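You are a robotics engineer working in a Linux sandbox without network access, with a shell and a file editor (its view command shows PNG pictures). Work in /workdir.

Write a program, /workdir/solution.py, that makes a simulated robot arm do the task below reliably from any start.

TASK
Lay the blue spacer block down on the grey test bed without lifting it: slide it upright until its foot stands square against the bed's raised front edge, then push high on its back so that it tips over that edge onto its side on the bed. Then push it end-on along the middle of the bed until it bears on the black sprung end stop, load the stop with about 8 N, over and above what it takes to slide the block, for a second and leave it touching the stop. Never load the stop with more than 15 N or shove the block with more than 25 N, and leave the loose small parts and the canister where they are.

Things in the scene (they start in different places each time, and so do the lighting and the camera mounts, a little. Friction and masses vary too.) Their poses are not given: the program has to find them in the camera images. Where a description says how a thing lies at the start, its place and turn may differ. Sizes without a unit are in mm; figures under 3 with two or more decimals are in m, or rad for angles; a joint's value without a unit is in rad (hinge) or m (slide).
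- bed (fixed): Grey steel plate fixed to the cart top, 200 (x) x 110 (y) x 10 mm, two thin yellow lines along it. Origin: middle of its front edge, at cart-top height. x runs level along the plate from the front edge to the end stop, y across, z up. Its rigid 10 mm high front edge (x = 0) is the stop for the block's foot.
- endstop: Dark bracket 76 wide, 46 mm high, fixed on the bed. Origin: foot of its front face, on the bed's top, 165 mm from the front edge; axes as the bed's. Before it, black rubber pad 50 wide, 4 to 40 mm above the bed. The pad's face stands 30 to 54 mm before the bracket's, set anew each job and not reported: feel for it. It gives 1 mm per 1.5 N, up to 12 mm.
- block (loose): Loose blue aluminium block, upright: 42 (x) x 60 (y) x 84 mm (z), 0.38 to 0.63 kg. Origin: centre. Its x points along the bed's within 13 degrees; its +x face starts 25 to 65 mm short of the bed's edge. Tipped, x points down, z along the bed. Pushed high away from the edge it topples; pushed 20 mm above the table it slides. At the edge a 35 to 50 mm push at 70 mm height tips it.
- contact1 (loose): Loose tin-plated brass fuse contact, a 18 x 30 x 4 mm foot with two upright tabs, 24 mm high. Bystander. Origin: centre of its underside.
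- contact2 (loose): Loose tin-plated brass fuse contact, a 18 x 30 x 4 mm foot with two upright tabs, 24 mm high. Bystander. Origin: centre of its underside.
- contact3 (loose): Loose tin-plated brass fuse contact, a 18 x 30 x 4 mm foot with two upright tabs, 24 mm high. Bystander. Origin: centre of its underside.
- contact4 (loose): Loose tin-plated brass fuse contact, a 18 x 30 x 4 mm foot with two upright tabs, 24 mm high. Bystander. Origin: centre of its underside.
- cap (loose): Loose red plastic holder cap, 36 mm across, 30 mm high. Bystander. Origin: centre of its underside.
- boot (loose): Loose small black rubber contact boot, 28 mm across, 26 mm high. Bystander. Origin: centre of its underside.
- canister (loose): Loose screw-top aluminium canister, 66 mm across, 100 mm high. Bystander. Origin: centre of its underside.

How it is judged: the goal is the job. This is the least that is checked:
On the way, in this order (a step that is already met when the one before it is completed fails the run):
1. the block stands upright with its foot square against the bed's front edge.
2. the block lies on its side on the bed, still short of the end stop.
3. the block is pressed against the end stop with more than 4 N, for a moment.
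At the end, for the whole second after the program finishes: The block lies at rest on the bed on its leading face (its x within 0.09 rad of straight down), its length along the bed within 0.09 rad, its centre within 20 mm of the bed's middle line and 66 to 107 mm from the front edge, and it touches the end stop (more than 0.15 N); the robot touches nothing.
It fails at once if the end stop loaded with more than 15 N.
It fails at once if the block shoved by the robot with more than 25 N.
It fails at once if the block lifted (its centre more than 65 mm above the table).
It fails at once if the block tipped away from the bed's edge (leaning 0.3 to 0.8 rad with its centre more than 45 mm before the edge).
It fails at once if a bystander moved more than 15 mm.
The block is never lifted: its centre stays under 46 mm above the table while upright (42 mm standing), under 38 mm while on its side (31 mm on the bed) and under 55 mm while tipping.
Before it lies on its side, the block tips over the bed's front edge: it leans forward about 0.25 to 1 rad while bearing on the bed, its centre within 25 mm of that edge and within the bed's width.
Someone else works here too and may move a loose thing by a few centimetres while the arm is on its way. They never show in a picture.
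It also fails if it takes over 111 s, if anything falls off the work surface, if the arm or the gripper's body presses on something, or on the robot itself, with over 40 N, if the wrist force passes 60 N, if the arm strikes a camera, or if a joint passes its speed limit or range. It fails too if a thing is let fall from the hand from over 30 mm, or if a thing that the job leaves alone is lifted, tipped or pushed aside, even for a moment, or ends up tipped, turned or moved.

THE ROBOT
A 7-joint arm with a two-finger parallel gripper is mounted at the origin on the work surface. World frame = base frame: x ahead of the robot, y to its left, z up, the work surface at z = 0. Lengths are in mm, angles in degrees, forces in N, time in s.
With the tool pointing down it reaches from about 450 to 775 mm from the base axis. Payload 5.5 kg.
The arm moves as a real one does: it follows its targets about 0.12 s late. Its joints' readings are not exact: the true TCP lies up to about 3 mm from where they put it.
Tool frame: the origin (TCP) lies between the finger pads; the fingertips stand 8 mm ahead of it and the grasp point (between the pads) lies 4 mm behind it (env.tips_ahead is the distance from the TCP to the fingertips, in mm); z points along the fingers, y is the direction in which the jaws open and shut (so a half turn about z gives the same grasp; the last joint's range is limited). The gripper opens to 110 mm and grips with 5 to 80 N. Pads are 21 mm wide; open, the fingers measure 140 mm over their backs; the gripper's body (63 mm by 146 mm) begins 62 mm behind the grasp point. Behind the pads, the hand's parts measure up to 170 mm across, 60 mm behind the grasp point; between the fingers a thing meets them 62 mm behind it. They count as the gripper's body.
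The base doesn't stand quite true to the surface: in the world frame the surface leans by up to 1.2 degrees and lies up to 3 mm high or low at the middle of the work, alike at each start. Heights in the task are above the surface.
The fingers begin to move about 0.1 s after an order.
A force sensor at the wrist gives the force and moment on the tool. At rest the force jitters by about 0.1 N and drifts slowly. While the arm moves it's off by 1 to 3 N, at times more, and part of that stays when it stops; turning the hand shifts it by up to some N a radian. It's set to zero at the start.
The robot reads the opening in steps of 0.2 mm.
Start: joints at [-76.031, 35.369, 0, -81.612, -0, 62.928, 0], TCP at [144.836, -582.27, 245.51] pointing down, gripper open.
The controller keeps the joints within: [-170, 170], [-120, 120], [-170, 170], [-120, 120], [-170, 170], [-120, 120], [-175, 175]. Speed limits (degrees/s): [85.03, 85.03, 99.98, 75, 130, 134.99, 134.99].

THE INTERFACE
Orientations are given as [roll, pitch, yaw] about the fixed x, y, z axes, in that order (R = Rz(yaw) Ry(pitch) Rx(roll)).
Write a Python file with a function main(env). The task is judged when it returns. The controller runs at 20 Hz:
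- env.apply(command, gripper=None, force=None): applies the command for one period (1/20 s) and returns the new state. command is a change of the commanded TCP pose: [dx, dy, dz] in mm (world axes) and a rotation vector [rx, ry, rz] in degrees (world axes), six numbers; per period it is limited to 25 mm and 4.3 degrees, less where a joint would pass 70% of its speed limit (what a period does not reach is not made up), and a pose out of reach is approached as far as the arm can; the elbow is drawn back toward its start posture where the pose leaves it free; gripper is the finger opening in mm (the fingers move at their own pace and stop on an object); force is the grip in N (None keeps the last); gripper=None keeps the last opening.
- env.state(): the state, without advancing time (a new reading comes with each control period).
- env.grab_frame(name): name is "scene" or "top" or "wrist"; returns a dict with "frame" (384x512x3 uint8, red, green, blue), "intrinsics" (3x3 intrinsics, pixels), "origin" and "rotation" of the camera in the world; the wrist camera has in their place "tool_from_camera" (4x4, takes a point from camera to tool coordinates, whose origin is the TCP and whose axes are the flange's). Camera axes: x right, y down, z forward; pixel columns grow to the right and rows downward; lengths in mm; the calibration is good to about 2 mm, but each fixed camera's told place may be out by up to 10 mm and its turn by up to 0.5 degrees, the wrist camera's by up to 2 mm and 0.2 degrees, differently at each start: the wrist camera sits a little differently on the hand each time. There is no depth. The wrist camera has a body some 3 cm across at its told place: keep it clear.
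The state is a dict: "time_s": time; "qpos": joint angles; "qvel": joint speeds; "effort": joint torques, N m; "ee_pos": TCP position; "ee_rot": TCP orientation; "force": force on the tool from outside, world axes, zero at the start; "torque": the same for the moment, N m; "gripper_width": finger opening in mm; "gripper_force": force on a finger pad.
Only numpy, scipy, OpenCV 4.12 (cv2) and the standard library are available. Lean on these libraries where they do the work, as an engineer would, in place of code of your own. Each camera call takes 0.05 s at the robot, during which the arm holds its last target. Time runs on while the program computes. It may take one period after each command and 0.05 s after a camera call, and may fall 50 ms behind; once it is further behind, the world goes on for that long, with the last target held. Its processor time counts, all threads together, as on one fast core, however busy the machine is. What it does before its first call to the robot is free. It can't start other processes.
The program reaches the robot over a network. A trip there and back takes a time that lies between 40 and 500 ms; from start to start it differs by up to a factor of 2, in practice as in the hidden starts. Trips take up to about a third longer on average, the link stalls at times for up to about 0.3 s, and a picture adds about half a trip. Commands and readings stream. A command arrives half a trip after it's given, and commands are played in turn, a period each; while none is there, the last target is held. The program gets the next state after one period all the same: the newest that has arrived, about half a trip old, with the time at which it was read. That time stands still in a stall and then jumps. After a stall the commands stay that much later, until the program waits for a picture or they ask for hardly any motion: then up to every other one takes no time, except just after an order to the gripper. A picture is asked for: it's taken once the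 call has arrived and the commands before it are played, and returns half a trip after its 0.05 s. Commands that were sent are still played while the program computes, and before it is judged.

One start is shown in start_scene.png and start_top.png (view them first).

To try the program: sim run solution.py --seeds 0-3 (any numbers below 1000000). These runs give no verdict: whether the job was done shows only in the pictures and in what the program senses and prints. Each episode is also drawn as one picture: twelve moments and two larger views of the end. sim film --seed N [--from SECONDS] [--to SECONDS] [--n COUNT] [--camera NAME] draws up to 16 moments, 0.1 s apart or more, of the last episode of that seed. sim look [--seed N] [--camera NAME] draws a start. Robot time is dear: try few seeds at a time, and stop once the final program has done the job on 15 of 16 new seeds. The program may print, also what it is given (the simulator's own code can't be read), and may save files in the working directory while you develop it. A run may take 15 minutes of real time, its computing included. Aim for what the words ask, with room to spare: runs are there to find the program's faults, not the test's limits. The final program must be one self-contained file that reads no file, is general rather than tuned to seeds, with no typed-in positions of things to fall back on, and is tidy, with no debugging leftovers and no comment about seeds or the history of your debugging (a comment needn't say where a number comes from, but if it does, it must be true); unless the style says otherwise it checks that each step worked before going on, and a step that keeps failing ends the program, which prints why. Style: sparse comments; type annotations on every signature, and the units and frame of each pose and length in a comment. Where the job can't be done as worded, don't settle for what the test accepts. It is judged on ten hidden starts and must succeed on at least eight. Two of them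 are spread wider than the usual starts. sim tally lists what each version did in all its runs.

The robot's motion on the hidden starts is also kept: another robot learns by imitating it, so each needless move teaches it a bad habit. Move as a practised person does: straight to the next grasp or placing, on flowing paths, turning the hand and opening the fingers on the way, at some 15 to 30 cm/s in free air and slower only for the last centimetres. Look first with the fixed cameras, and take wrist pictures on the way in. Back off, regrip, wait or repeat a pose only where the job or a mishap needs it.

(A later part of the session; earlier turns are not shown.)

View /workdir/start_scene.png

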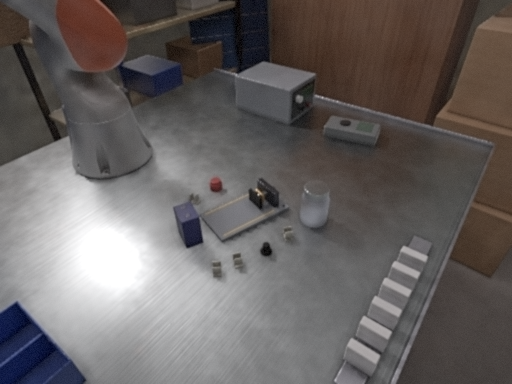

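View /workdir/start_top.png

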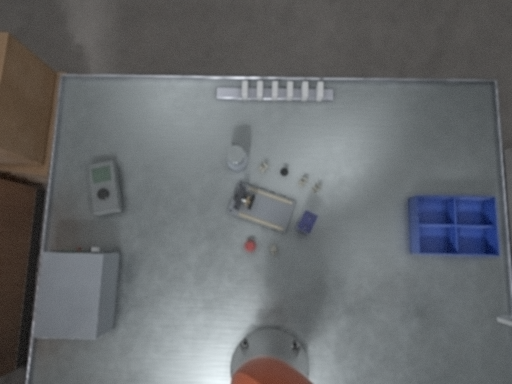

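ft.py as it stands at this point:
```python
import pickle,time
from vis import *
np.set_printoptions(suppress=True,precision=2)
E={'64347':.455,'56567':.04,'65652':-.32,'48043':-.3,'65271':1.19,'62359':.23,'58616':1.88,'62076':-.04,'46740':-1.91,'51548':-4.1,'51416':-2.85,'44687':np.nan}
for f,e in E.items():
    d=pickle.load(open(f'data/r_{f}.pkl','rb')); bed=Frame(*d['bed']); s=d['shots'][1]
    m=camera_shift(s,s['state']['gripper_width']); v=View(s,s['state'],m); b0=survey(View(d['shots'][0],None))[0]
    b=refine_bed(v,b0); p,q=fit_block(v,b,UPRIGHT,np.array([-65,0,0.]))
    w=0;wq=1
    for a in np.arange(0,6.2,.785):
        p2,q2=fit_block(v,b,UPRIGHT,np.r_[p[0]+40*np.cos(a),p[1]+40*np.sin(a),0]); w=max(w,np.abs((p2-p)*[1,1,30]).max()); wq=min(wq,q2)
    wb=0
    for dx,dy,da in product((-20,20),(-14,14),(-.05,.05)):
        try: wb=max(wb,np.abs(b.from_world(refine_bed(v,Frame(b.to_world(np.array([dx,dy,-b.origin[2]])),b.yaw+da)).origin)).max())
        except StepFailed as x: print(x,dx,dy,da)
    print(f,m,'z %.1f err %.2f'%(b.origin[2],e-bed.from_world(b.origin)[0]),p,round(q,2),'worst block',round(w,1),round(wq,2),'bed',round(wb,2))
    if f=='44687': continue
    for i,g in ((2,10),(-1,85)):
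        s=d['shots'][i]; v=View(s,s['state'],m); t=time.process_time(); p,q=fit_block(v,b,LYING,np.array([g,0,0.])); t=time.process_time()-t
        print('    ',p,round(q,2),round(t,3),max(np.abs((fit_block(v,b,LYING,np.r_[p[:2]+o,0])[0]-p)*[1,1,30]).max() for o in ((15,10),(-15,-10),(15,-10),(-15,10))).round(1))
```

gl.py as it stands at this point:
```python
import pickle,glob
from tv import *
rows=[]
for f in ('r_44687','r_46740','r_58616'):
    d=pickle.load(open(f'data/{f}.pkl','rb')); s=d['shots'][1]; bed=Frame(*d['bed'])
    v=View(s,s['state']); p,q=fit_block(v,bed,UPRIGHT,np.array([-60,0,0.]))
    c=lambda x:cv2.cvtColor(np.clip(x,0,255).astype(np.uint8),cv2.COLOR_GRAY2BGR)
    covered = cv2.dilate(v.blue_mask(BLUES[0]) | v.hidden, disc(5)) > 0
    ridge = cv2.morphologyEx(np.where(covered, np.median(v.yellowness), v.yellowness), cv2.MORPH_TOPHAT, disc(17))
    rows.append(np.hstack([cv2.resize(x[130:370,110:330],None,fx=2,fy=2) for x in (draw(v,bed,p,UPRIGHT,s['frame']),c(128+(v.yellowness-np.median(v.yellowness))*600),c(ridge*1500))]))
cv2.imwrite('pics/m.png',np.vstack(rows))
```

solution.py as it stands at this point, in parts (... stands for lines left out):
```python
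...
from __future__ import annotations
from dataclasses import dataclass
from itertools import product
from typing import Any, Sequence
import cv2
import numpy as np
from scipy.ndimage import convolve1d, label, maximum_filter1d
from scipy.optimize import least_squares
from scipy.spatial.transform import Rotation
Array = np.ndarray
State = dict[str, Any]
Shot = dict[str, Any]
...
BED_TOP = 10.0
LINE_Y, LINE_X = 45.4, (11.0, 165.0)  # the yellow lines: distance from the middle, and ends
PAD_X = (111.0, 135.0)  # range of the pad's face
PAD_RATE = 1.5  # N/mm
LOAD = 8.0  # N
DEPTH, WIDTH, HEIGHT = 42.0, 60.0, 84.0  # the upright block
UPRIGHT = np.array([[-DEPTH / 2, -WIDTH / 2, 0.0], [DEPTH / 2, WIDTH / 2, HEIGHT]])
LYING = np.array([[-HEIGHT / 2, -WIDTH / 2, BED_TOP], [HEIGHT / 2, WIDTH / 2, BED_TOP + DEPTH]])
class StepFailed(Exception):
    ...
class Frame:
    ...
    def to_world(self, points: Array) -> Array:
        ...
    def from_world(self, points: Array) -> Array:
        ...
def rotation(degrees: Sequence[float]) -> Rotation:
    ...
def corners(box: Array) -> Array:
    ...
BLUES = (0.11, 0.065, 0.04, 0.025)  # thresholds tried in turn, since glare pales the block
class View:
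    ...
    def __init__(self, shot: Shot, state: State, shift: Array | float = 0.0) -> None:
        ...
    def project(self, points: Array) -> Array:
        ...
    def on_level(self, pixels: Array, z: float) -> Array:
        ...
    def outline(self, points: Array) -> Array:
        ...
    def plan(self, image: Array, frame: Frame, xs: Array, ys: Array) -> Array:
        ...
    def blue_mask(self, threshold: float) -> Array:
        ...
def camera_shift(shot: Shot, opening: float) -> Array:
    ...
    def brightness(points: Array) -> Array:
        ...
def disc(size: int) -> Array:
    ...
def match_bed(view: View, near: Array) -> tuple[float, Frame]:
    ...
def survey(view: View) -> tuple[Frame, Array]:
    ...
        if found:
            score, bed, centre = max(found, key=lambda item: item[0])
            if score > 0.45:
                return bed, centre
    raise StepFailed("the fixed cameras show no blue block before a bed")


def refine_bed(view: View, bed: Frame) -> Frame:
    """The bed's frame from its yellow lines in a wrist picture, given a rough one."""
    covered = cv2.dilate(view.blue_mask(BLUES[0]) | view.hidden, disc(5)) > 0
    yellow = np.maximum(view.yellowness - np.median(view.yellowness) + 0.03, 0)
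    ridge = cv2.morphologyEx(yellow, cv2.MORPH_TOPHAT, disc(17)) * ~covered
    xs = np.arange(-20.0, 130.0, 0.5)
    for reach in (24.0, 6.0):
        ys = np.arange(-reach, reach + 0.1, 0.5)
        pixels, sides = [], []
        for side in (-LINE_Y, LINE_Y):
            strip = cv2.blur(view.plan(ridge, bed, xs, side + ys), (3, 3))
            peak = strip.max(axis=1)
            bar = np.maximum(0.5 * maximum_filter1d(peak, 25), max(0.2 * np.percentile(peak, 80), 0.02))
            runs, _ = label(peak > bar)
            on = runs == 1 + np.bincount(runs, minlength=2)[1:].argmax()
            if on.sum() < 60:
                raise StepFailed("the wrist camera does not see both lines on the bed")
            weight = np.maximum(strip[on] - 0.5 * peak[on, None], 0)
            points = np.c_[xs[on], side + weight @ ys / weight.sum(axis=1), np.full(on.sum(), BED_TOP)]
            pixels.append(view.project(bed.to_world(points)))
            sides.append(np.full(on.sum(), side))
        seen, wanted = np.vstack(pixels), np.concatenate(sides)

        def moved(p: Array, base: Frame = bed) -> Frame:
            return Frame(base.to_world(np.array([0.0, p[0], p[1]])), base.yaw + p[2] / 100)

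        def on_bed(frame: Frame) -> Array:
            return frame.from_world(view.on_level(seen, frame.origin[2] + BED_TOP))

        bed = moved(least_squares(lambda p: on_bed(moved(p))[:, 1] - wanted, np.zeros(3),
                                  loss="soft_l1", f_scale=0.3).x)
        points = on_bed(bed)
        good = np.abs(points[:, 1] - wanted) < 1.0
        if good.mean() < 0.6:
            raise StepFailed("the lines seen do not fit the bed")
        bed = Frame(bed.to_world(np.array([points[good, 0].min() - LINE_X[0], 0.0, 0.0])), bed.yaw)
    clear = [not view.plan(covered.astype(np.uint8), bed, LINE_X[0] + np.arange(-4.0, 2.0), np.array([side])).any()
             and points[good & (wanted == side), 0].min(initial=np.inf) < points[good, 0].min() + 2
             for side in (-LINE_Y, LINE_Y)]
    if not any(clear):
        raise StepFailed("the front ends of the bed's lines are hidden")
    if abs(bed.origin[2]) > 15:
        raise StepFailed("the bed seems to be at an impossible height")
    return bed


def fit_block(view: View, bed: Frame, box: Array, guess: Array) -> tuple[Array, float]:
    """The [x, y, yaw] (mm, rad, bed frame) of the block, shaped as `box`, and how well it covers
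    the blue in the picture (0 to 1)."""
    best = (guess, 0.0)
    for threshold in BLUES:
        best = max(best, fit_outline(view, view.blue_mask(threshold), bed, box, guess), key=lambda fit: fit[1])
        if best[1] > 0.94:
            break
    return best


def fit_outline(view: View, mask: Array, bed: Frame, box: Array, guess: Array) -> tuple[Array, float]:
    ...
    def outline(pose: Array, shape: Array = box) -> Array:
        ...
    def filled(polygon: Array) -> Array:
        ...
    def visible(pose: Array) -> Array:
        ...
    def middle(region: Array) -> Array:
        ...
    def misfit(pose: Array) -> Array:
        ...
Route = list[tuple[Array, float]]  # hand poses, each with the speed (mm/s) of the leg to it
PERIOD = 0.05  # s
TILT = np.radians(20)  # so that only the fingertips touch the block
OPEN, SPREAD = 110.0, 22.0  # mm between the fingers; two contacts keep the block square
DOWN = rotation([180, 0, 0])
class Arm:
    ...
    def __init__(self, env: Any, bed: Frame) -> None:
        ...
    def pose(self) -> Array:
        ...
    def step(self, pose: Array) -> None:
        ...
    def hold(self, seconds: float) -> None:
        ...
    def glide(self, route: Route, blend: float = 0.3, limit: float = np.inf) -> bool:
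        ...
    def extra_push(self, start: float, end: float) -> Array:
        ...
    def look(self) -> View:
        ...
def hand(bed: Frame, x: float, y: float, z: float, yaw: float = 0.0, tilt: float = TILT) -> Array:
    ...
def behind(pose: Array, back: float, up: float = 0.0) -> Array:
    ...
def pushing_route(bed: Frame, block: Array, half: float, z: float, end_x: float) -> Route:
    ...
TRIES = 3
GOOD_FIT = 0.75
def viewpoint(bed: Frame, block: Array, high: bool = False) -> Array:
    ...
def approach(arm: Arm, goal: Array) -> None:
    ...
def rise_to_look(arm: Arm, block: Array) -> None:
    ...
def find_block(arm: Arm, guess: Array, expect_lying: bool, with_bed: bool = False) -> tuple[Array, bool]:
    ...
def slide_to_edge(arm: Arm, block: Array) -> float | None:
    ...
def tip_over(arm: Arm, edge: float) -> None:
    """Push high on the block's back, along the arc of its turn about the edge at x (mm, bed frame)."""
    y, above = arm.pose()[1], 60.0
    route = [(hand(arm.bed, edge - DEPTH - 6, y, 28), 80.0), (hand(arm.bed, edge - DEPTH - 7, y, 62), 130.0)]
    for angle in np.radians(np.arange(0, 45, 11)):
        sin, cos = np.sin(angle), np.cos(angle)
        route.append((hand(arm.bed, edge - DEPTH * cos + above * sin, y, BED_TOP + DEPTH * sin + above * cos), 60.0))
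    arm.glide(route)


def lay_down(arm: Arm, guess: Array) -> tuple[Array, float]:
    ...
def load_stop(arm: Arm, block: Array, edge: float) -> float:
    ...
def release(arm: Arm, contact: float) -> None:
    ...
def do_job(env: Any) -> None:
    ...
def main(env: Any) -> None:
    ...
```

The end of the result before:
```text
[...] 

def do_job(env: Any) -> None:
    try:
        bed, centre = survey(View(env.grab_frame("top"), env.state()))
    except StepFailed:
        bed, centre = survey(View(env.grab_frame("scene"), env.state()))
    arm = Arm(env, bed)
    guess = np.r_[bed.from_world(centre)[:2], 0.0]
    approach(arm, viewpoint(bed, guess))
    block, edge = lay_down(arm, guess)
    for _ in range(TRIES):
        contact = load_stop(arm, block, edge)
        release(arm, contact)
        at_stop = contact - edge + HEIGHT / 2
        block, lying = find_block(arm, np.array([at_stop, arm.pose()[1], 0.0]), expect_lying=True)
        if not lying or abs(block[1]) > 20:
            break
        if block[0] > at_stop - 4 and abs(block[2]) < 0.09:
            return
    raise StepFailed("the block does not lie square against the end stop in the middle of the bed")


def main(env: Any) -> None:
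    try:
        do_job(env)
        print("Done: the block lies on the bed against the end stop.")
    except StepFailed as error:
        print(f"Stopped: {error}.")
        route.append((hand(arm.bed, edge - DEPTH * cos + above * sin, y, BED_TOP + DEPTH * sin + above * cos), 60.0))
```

```bash
cd /workdir; python3 - <<'E'
s=open('vis.py').read()
a=s.index('def refine_bed'); b=s.index('def fit_block')
s=s[:a]+'''def trace_line(view: View, ridge: Array, bed: Frame, y: float, reach: float) -> Array:
    """Pixels along the middle of the unbroken yellow line within `reach` of y (mm, bed frame)."""
    xs, ys = np.arange(-20.0, 130.0, 0.5), y + np.arange(-reach, reach + 0.1, 0.5)
    strip = cv2.blur(view.plan(ridge, bed, xs, ys), (3, 3))
    peak = strip.max(axis=1)
    runs, _ = label(peak > np.maximum(0.5 * maximum_filter1d(peak, 25), max(0.2 * np.percentile(peak, 80), 0.02)))
    on = runs == 1 + np.bincount(runs, minlength=2)[1:].argmax()
    if on.sum() < 60:
        raise StepFailed("the wrist camera does not see both lines on the bed")
    weight = np.maximum(strip[on] - 0.5 * peak[on, None], 0)
    return view.project(bed.to_world(np.c_[xs[on], weight @ ys / weight.sum(axis=1), np.full(on.sum(), BED_TOP)]))


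def fit_lines(view: View, bed: Frame, lines: list[Array]) -> tuple[Frame, Array]:
    """The bed's frame that fits the pixels of its right and left line, and how far each line
    seems to begin behind the earlier one (mm)."""
    def moved(p: Array) -> Frame:
        return Frame(bed.to_world(np.array([0.0, p[0], p[1]])), bed.yaw + p[2] / 100)

    def offsets(frame: Frame) -> list[Array]:
        return [frame.from_world(view.on_level(line, frame.origin[2] + BED_TOP)) - [LINE_X[0], y, 0]
                for line, y in zip(lines, (-LINE_Y, LINE_Y))]

    frame = moved(least_squares(lambda p: np.vstack(offsets(moved(p)))[:, 1], np.zeros(3),
                                loss="soft_l1", f_scale=0.3).x)
    if np.mean(np.abs(np.vstack(offsets(frame))[:, 1]) < 1.0) < 0.6 or abs(frame.origin[2]) > 15:
        raise StepFailed("the lines seen do not fit the bed")
    starts = np.array([line[np.abs(line[:, 1]) < 1.0, 0].min(initial=np.inf) for line in offsets(frame)])
    return Frame(frame.to_world(np.array([starts.min(), 0.0, 0.0])), frame.yaw), starts - starts.min()


def refine_bed(view: View, bed: Frame) -> Frame:
    """The bed's frame from its yellow lines in a wrist picture, given a rough one."""
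    covered = cv2.dilate(view.blue_mask(BLUES[0]) | view.hidden, disc(5))
    yellow = np.maximum(view.yellowness - np.median(view.yellowness) + 0.03, 0)
    ridge = cv2.morphologyEx(yellow, cv2.MORPH_TOPHAT, disc(17)) * (1 - covered)
    sides = np.array([-LINE_Y, LINE_Y])
    for reach in (24.0, 6.0):
        bed, late = fit_lines(view, bed, [trace_line(view, ridge, bed, y, reach) for y in sides])
    if np.all(view.plan(covered, bed, LINE_X[0] + np.arange(-4.0, 2.0), sides).any(axis=0) | (late > 2)):
        raise StepFailed("the front ends of the bed's lines are hidden")
    return bed


'''+s[b:]
open('vis.py','w').write(s)
s=open('mot.py').read()
s=s.replace('''        route.append((hand(arm.bed, edge - DEPTH * cos + above * sin, y, BED_TOP + DEPTH * sin + above * cos), 60.0))''','''        x, z = edge - DEPTH * cos + above * sin, BED_TOP + DEPTH * sin + above * cos
        route.append((hand(arm.bed, x, y, z), 60.0))''')
s=s.replace("y, above = arm.pose()[1], 60.0\n","y, above = arm.pose()[1], 70.0 - BED_TOP\n")
open('mot.py','w').write(s)
E
python3 ft.py | grep err;  cat vis.py mot.py | grep -v '#DEV' > solution.py; cat vis.py mot.py rec.py | sed 's/(435 - abs/(480 - abs/' > dev.py; sim run dev.py --seeds 29-29
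```

```text
64347 [-0.31  0.71  2.27] z 0.5 err 0.26 [-48.88   3.99  -0.07] 0.98 worst block 0.0 0.98 bed 0.23
56567 [-0.18  0.    2.11] z -0.6 err -0.48 [-73.19   9.6    0.14] 0.95 worst block 0.0 0.95 bed 0.47
65652 [-0.75 -0.31  1.28] z -0.0 err 0.54 [-52.89  -2.16  -0.05] 0.99 worst block 0.0 0.99 bed 0.14
48043 [-0.11  1.    1.61] z -2.3 err -0.57 [-59.08   9.4    0.18] 0.95 worst block 0.0 0.95 bed 0.21
65271 [0.91 0.25 2.41] z 0.2 err 0.03 [-53.84  -3.25   0.05] 0.95 worst block 0.0 0.95 bed 0.33
62359 [-0.5  -0.5   1.38] z -0.8 err 0.35 [-80.15  11.89   0.12] 0.97 worst block 0.0 0.97 bed 0.31
58616 [1.88 0.5  1.84] z -1.4 err -0.30 [-63.    -6.28  -0.09] 0.97 worst block 0.0 0.97 bed 0.26
62076 [-0.5 -1.   2.5] z -0.0 err -0.32 [-78.61   9.54  -0.05] 0.96 worst block 0.0 0.96 bed 0.44
46740 [-1.44  0.72  0.06] z -2.4 err -0.77 [-80.46 -12.07   0.16] 0.96 worst block 0.0 0.96 bed 0.38
51548 [ 0.22  0.4  -0.31] z -1.0 err -0.50 [-63.    -2.13  -0.13] 0.98 worst block 0.0 0.98 bed 0.26
51416 [1.71 1.   0.75] z -2.0 err -0.58 [-81.47  -2.49  -0.18] 0.97 worst block 0.0 0.97 bed 0.31
44687 [-1.1  0.5  2.4] z -2.5 err nan [-80.91  -9.82  -0.03] 0.93 worst block 0.3 0.93 bed 0.34
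seed 29: ran (18.43 s, 0.05 s of it while the program computed)
  peaks (forces smoothed over 0.04 s; joint_speed as a share of its limit): {'wrist_N': 14.54, 'joint_speed': 0.41}
  printed:
    top [-78. -12.   0.] Frame(origin=array([448.72871395,  89.26252776,   0.        ]), yaw=np.float64(1.413716694115407))
    fit False [-79.51, -10.09, -0.04] 0.97 3.85
    edge -0.23230486421244478 7.6667
    fit True [15.81, -0.31, 0.01] 0.96 10.2
    End stop loaded with 8.7 N over the sliding force.
    contact 31.597170762078107 pad 115.82947562629056 Frame(origin=array([453.55592082,  92.52500357,  -2.83593302]), yaw=np.float64(1.4004935114748946))
    fit True [77.64, 0.82, 0.02] 0.99 17.0083
    Done: the block lies on the bed against the end stop.
    data/r_45355.pkl
seed 29 drawn, picture: /workdir/pics/film_17_29.png
1 run
```

```bash
cd /workdir; sim run solution.py --seeds 1000-1007
```

```text
seed 1000: ran (18.67 s, 0.18 s of it while the program computed)
  peaks (forces smoothed over 0.04 s; joint_speed as a share of its limit): {'wrist_N': 10.57, 'joint_speed': 0.33}
  printed:
    End stop loaded with 8.2 N over the sliding force.
    Done: the block lies on the bed against the end stop.
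seed 1001: ran (17.76 s, 0.12 s of it while the program computed)
  peaks (forces smoothed over 0.04 s; joint_speed as a share of its limit): {'wrist_N': 8.79, 'joint_speed': 0.29}
  printed:
    End stop loaded with 7.7 N over the sliding force.
    Done: the block lies on the bed against the end stop.
seed 1002: ran (19.55 s, 0.06 s of it while the program computed)
  peaks (forces smoothed over 0.04 s; joint_speed as a share of its limit): {'wrist_N': 10.16, 'joint_speed': 0.3}
  printed:
    End stop loaded with 8.0 N over the sliding force.
    Done: the block lies on the bed against the end stop.
seed 1003: ran (18.31 s, 0.32 s of it while the program computed)
  peaks (forces smoothed over 0.04 s; joint_speed as a share of its limit): {'wrist_N': 9.7, 'joint_speed': 0.33}
  printed:
    End stop loaded with 8.0 N over the sliding force.
    Done: the block lies on the bed against the end stop.
seed 1004: ran (19.67 s, 0.07 s of it while the program computed)
  peaks (forces smoothed over 0.04 s; joint_speed as a share of its limit): {'wrist_N': 11.42, 'joint_speed': 0.32}
  printed:
    End stop loaded with 8.1 N over the sliding force.
    Done: the block lies on the bed against the end stop.
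seed 1005: ran (17.66 s, 0.12 s of it while the program computed)
  peaks (forces smoothed over 0.04 s; joint_speed as a share of its limit): {'wrist_N': 10.37, 'joint_speed': 0.35}
  printed:
    End stop loaded with 8.1 N over the sliding force.
    Done: the block lies on the bed against the end stop.
seed 1006: ran (20.36 s, 0.15 s of it while the program computed)
  peaks (forces smoothed over 0.04 s; joint_speed as a share of its limit): {'wrist_N': 10.8, 'joint_speed': 0.3}
  printed:
    End stop loaded with 8.3 N over the sliding force.
    Done: the block lies on the bed against the end stop.
seed 1007: ran (22.87 s, 0.35 s of it while the program computed)
  peaks (forces smoothed over 0.04 s; joint_speed as a share of its limit): {'wrist_N': 13.1, 'joint_speed': 0.41}
  printed:
    End stop loaded with 8.3 N over the sliding force.
    Done: the block lies on the bed against the end stop.
seed 1000 drawn, picture: /workdir/pics/film_25_1000.png
seed 1001 drawn, picture: /workdir/pics/film_25_1001.png
seed 1002 drawn, picture: /workdir/pics/film_25_1002.png
seed 1003 drawn, picture: /workdir/pics/film_25_1003.png
seed 1004 drawn, picture: /workdir/pics/film_25_1004.png
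seed 1005 drawn, picture: /workdir/pics/film_25_1005.png
seed 1006 drawn, picture: /workdir/pics/film_25_1006.png
seed 1007 drawn, picture: /workdir/pics/film_25_1007.png
8 run
```

```bash
cd /workdir; sim run solution.py --seeds 1008-1015 | grep -v drawn; sim tally; python3 - <<'E'
import cv2,glob,numpy as np
o=[]
for s in range(1000,1016):
    im=cv2.imread(glob.glob(f'pics/film_*_{s}.png')[0])[675:]
    t=np.hstack([cv2.resize(im[100:420,110:430],(240,240),interpolation=cv2.INTER_AREA),im[90:330,790:1030]]); cv2.putText(t,str(s),(3,15),0,.5,(0,255,255)); o.append(t)
cv2.imwrite('pics/m.png',np.vstack([np.hstack(o[i:i+4]) for i in range(0,16,4)]))
E
```

View /workdir/pics/m.png

View /workdir/pics/film_25_1007.png

```text
seed 1008: ran (22.38 s, 0.14 s of it while the program computed)
  peaks (forces smoothed over 0.04 s; joint_speed as a share of its limit): {'wrist_N': 11.84, 'joint_speed': 0.42}
  printed:
    End stop loaded with 8.4 N over the sliding force.
    Done: the block lies on the bed against the end stop.
seed 1009: ran (16.83 s, 0.16 s of it while the program computed)
  peaks (forces smoothed over 0.04 s; joint_speed as a share of its limit): {'wrist_N': 11.38, 'joint_speed': 0.31}
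  printed:
    End stop loaded with 8.3 N over the sliding force.
    Done: the block lies on the bed against the end stop.
seed 1010: ran (18.71 s, 0.12 s of it while the program computed)
  peaks (forces smoothed over 0.04 s; joint_speed as a share of its limit): {'wrist_N': 9.51, 'joint_speed': 0.34}
  printed:
    End stop loaded with 8.0 N over the sliding force.
    Done: the block lies on the bed against the end stop.
seed 1011: ran (19.93 s, 0.13 s of it while the program computed)
  peaks (forces smoothed over 0.04 s; joint_speed as a share of its limit): {'wrist_N': 11.6, 'joint_speed': 0.32}
  printed:
    End stop loaded with 8.4 N over the sliding force.
    Done: the block lies on the bed against the end stop.
seed 1012: ran (17.89 s, 0.11 s of it while the program computed)
  peaks (forces smoothed over 0.04 s; joint_speed as a share of its limit): {'wrist_N': 10.47, 'joint_speed': 0.36}
  printed:
    End stop loaded with 8.0 N over the sliding force.
    Done: the block lies on the bed against the end stop.
seed 1013: ran (18.54 s, 0.05 s of it while the program computed)
  peaks (forces smoothed over 0.04 s; joint_speed as a share of its limit): {'wrist_N': 10.0, 'joint_speed': 0.3}
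  printed:
    End stop loaded with 8.0 N over the sliding force.
    Done: the block lies on the bed against the end stop.
seed 1014: ran (18.53 s, 0.11 s of it while the program computed)
  peaks (forces smoothed over 0.04 s; joint_speed as a share of its limit): {'wrist_N': 8.88, 'joint_speed': 0.36}
  printed:
    End stop loaded with 7.8 N over the sliding force.
    Done: the block lies on the bed against the end stop.
seed 1015: ran (17.72 s, 0.07 s of it while the program computed)
  peaks (forces smoothed over 0.04 s; joint_speed as a share of its limit): {'wrist_N': 14.59, 'joint_speed': 0.42}
  printed:
    End stop loaded with 8.6 N over the sliding force.
    Done: the block lies on the bed against the end stop.
8 run
version 1, probe.py: 1 runs, on seeds 0; peak wrist force 0 N, highest fall 0 mm, largest shift of a thing to be left alone 0 mm
version 2, probe.py: 3 runs, on seeds 1-3; peak wrist force 2 N, highest fall 0 mm, largest shift of a thing to be left alone 0 mm
version 3, dev.py: 2 runs, on seeds 4-5; peak wrist force 16 N, highest fall 2 mm, largest shift of a thing to be left alone 0 mm
version 4, dev.py: 4 runs, on seeds 6-9; peak wrist force 13 N, highest fall 3 mm, largest shift of a thing to be left alone 0 mm
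version 5, dev.py: 6 runs, on seeds 29,35,41-44; peak wrist force 10 N, highest fall 2 mm, largest shift of a thing to be left alone 0 mm
version 6, dev.py: 1 runs, on seeds 29; peak wrist force 14 N, highest fall 2 mm, largest shift of a thing to be left alone 0 mm
version 7, solution.py as it stands: 16 runs, on seeds 1000-1015; peak wrist force 15 N, highest fall 3 mm, largest shift of a thing to be left alone 0 mm
```

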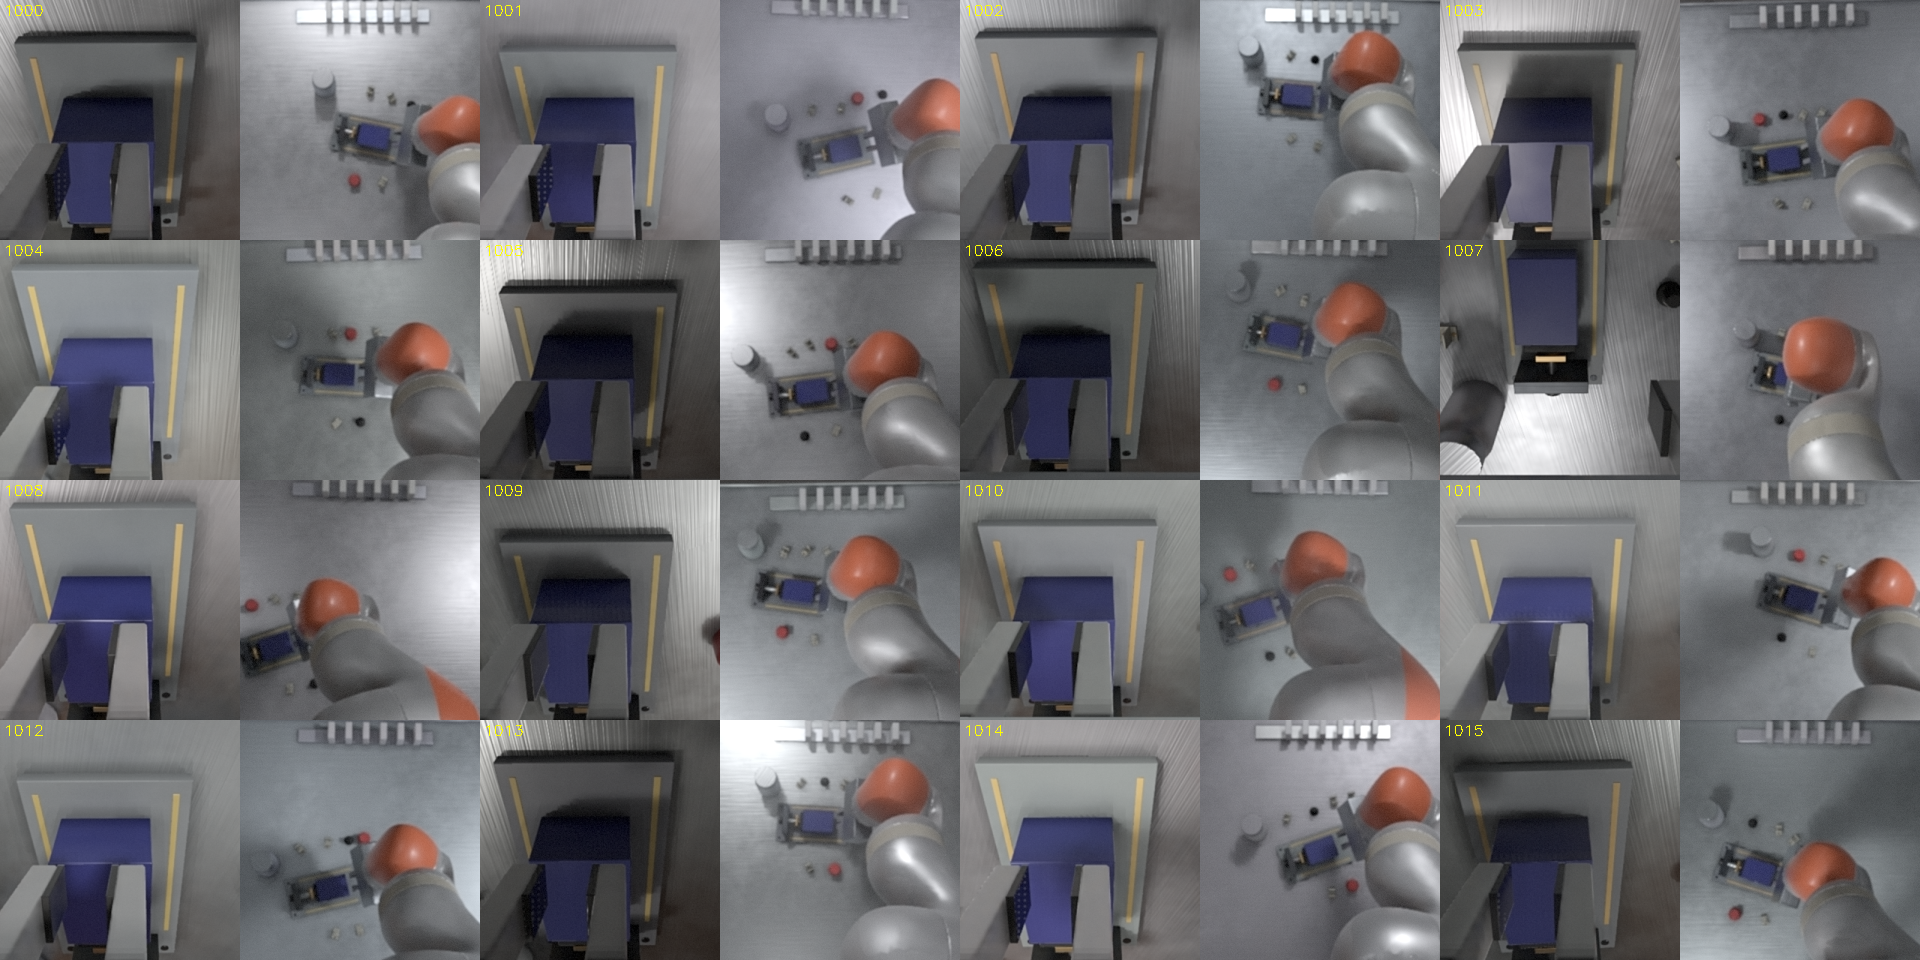

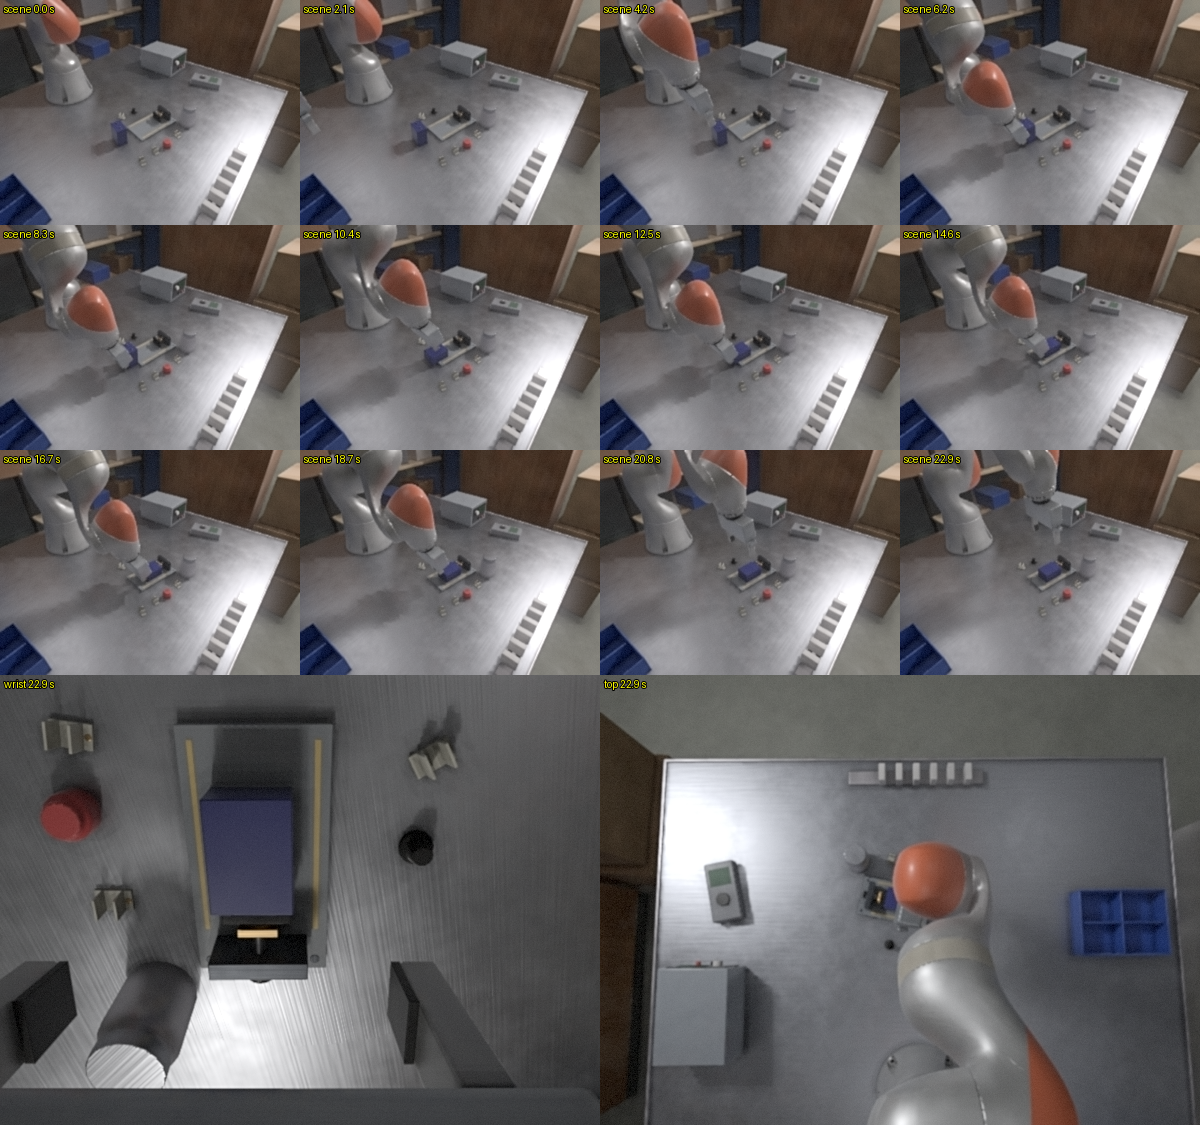

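```bash
cd /workdir; a=$(sim film --seed 1007 --from 17.5 --to 20 --n 8 --camera wrist | cut -d' ' -f2); b=$(sim film --seed 1008 --from 3 --to 22 --n 16 --camera wrist| cut -d' ' -f2); python3 -c "
import cv2,numpy as np
cv2.imwrite('pics/m.png',np.vstack([cv2.imread('$a'),cv2.imread('$b')]))"; grep -n "DEV\|seed" solution.py; wc -l solution.py
```

View /workdir/pics/m.png

```text
573 solution.py
```

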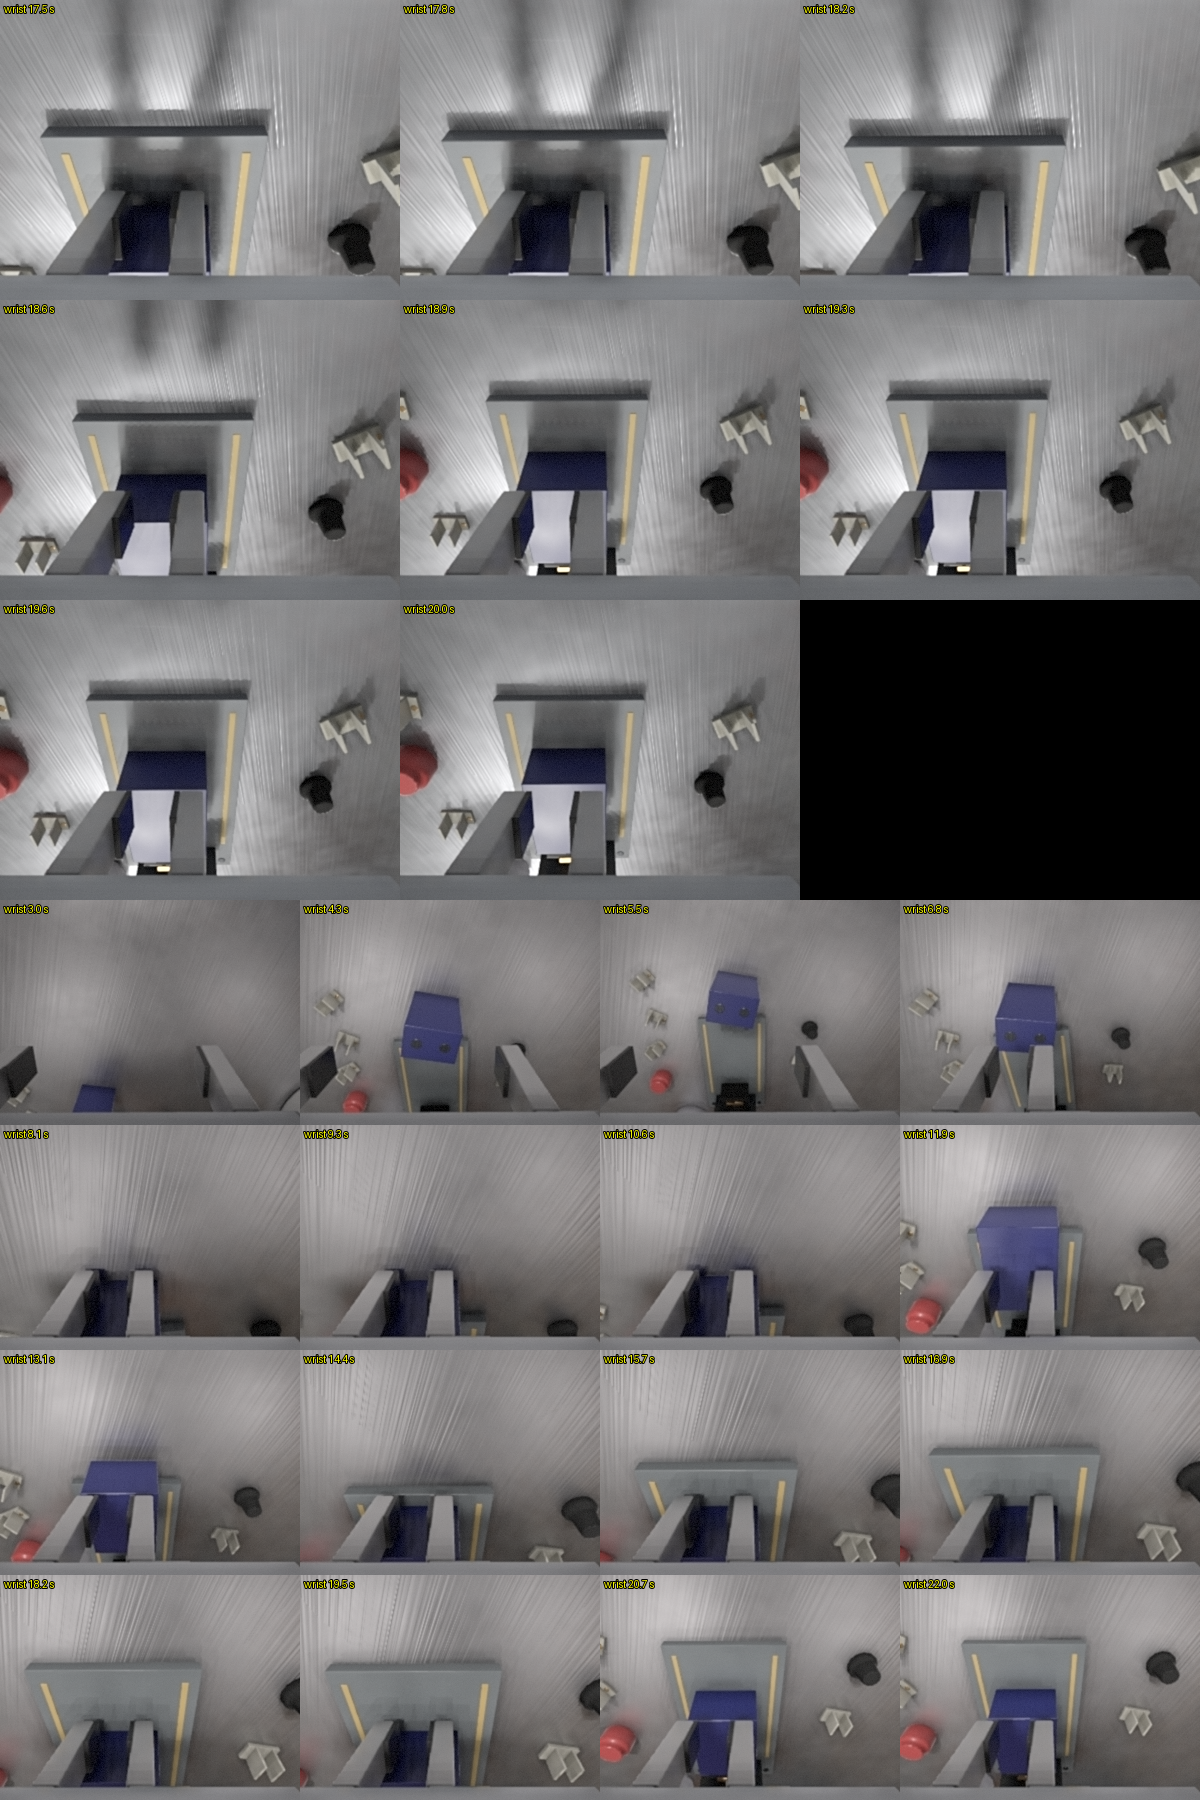

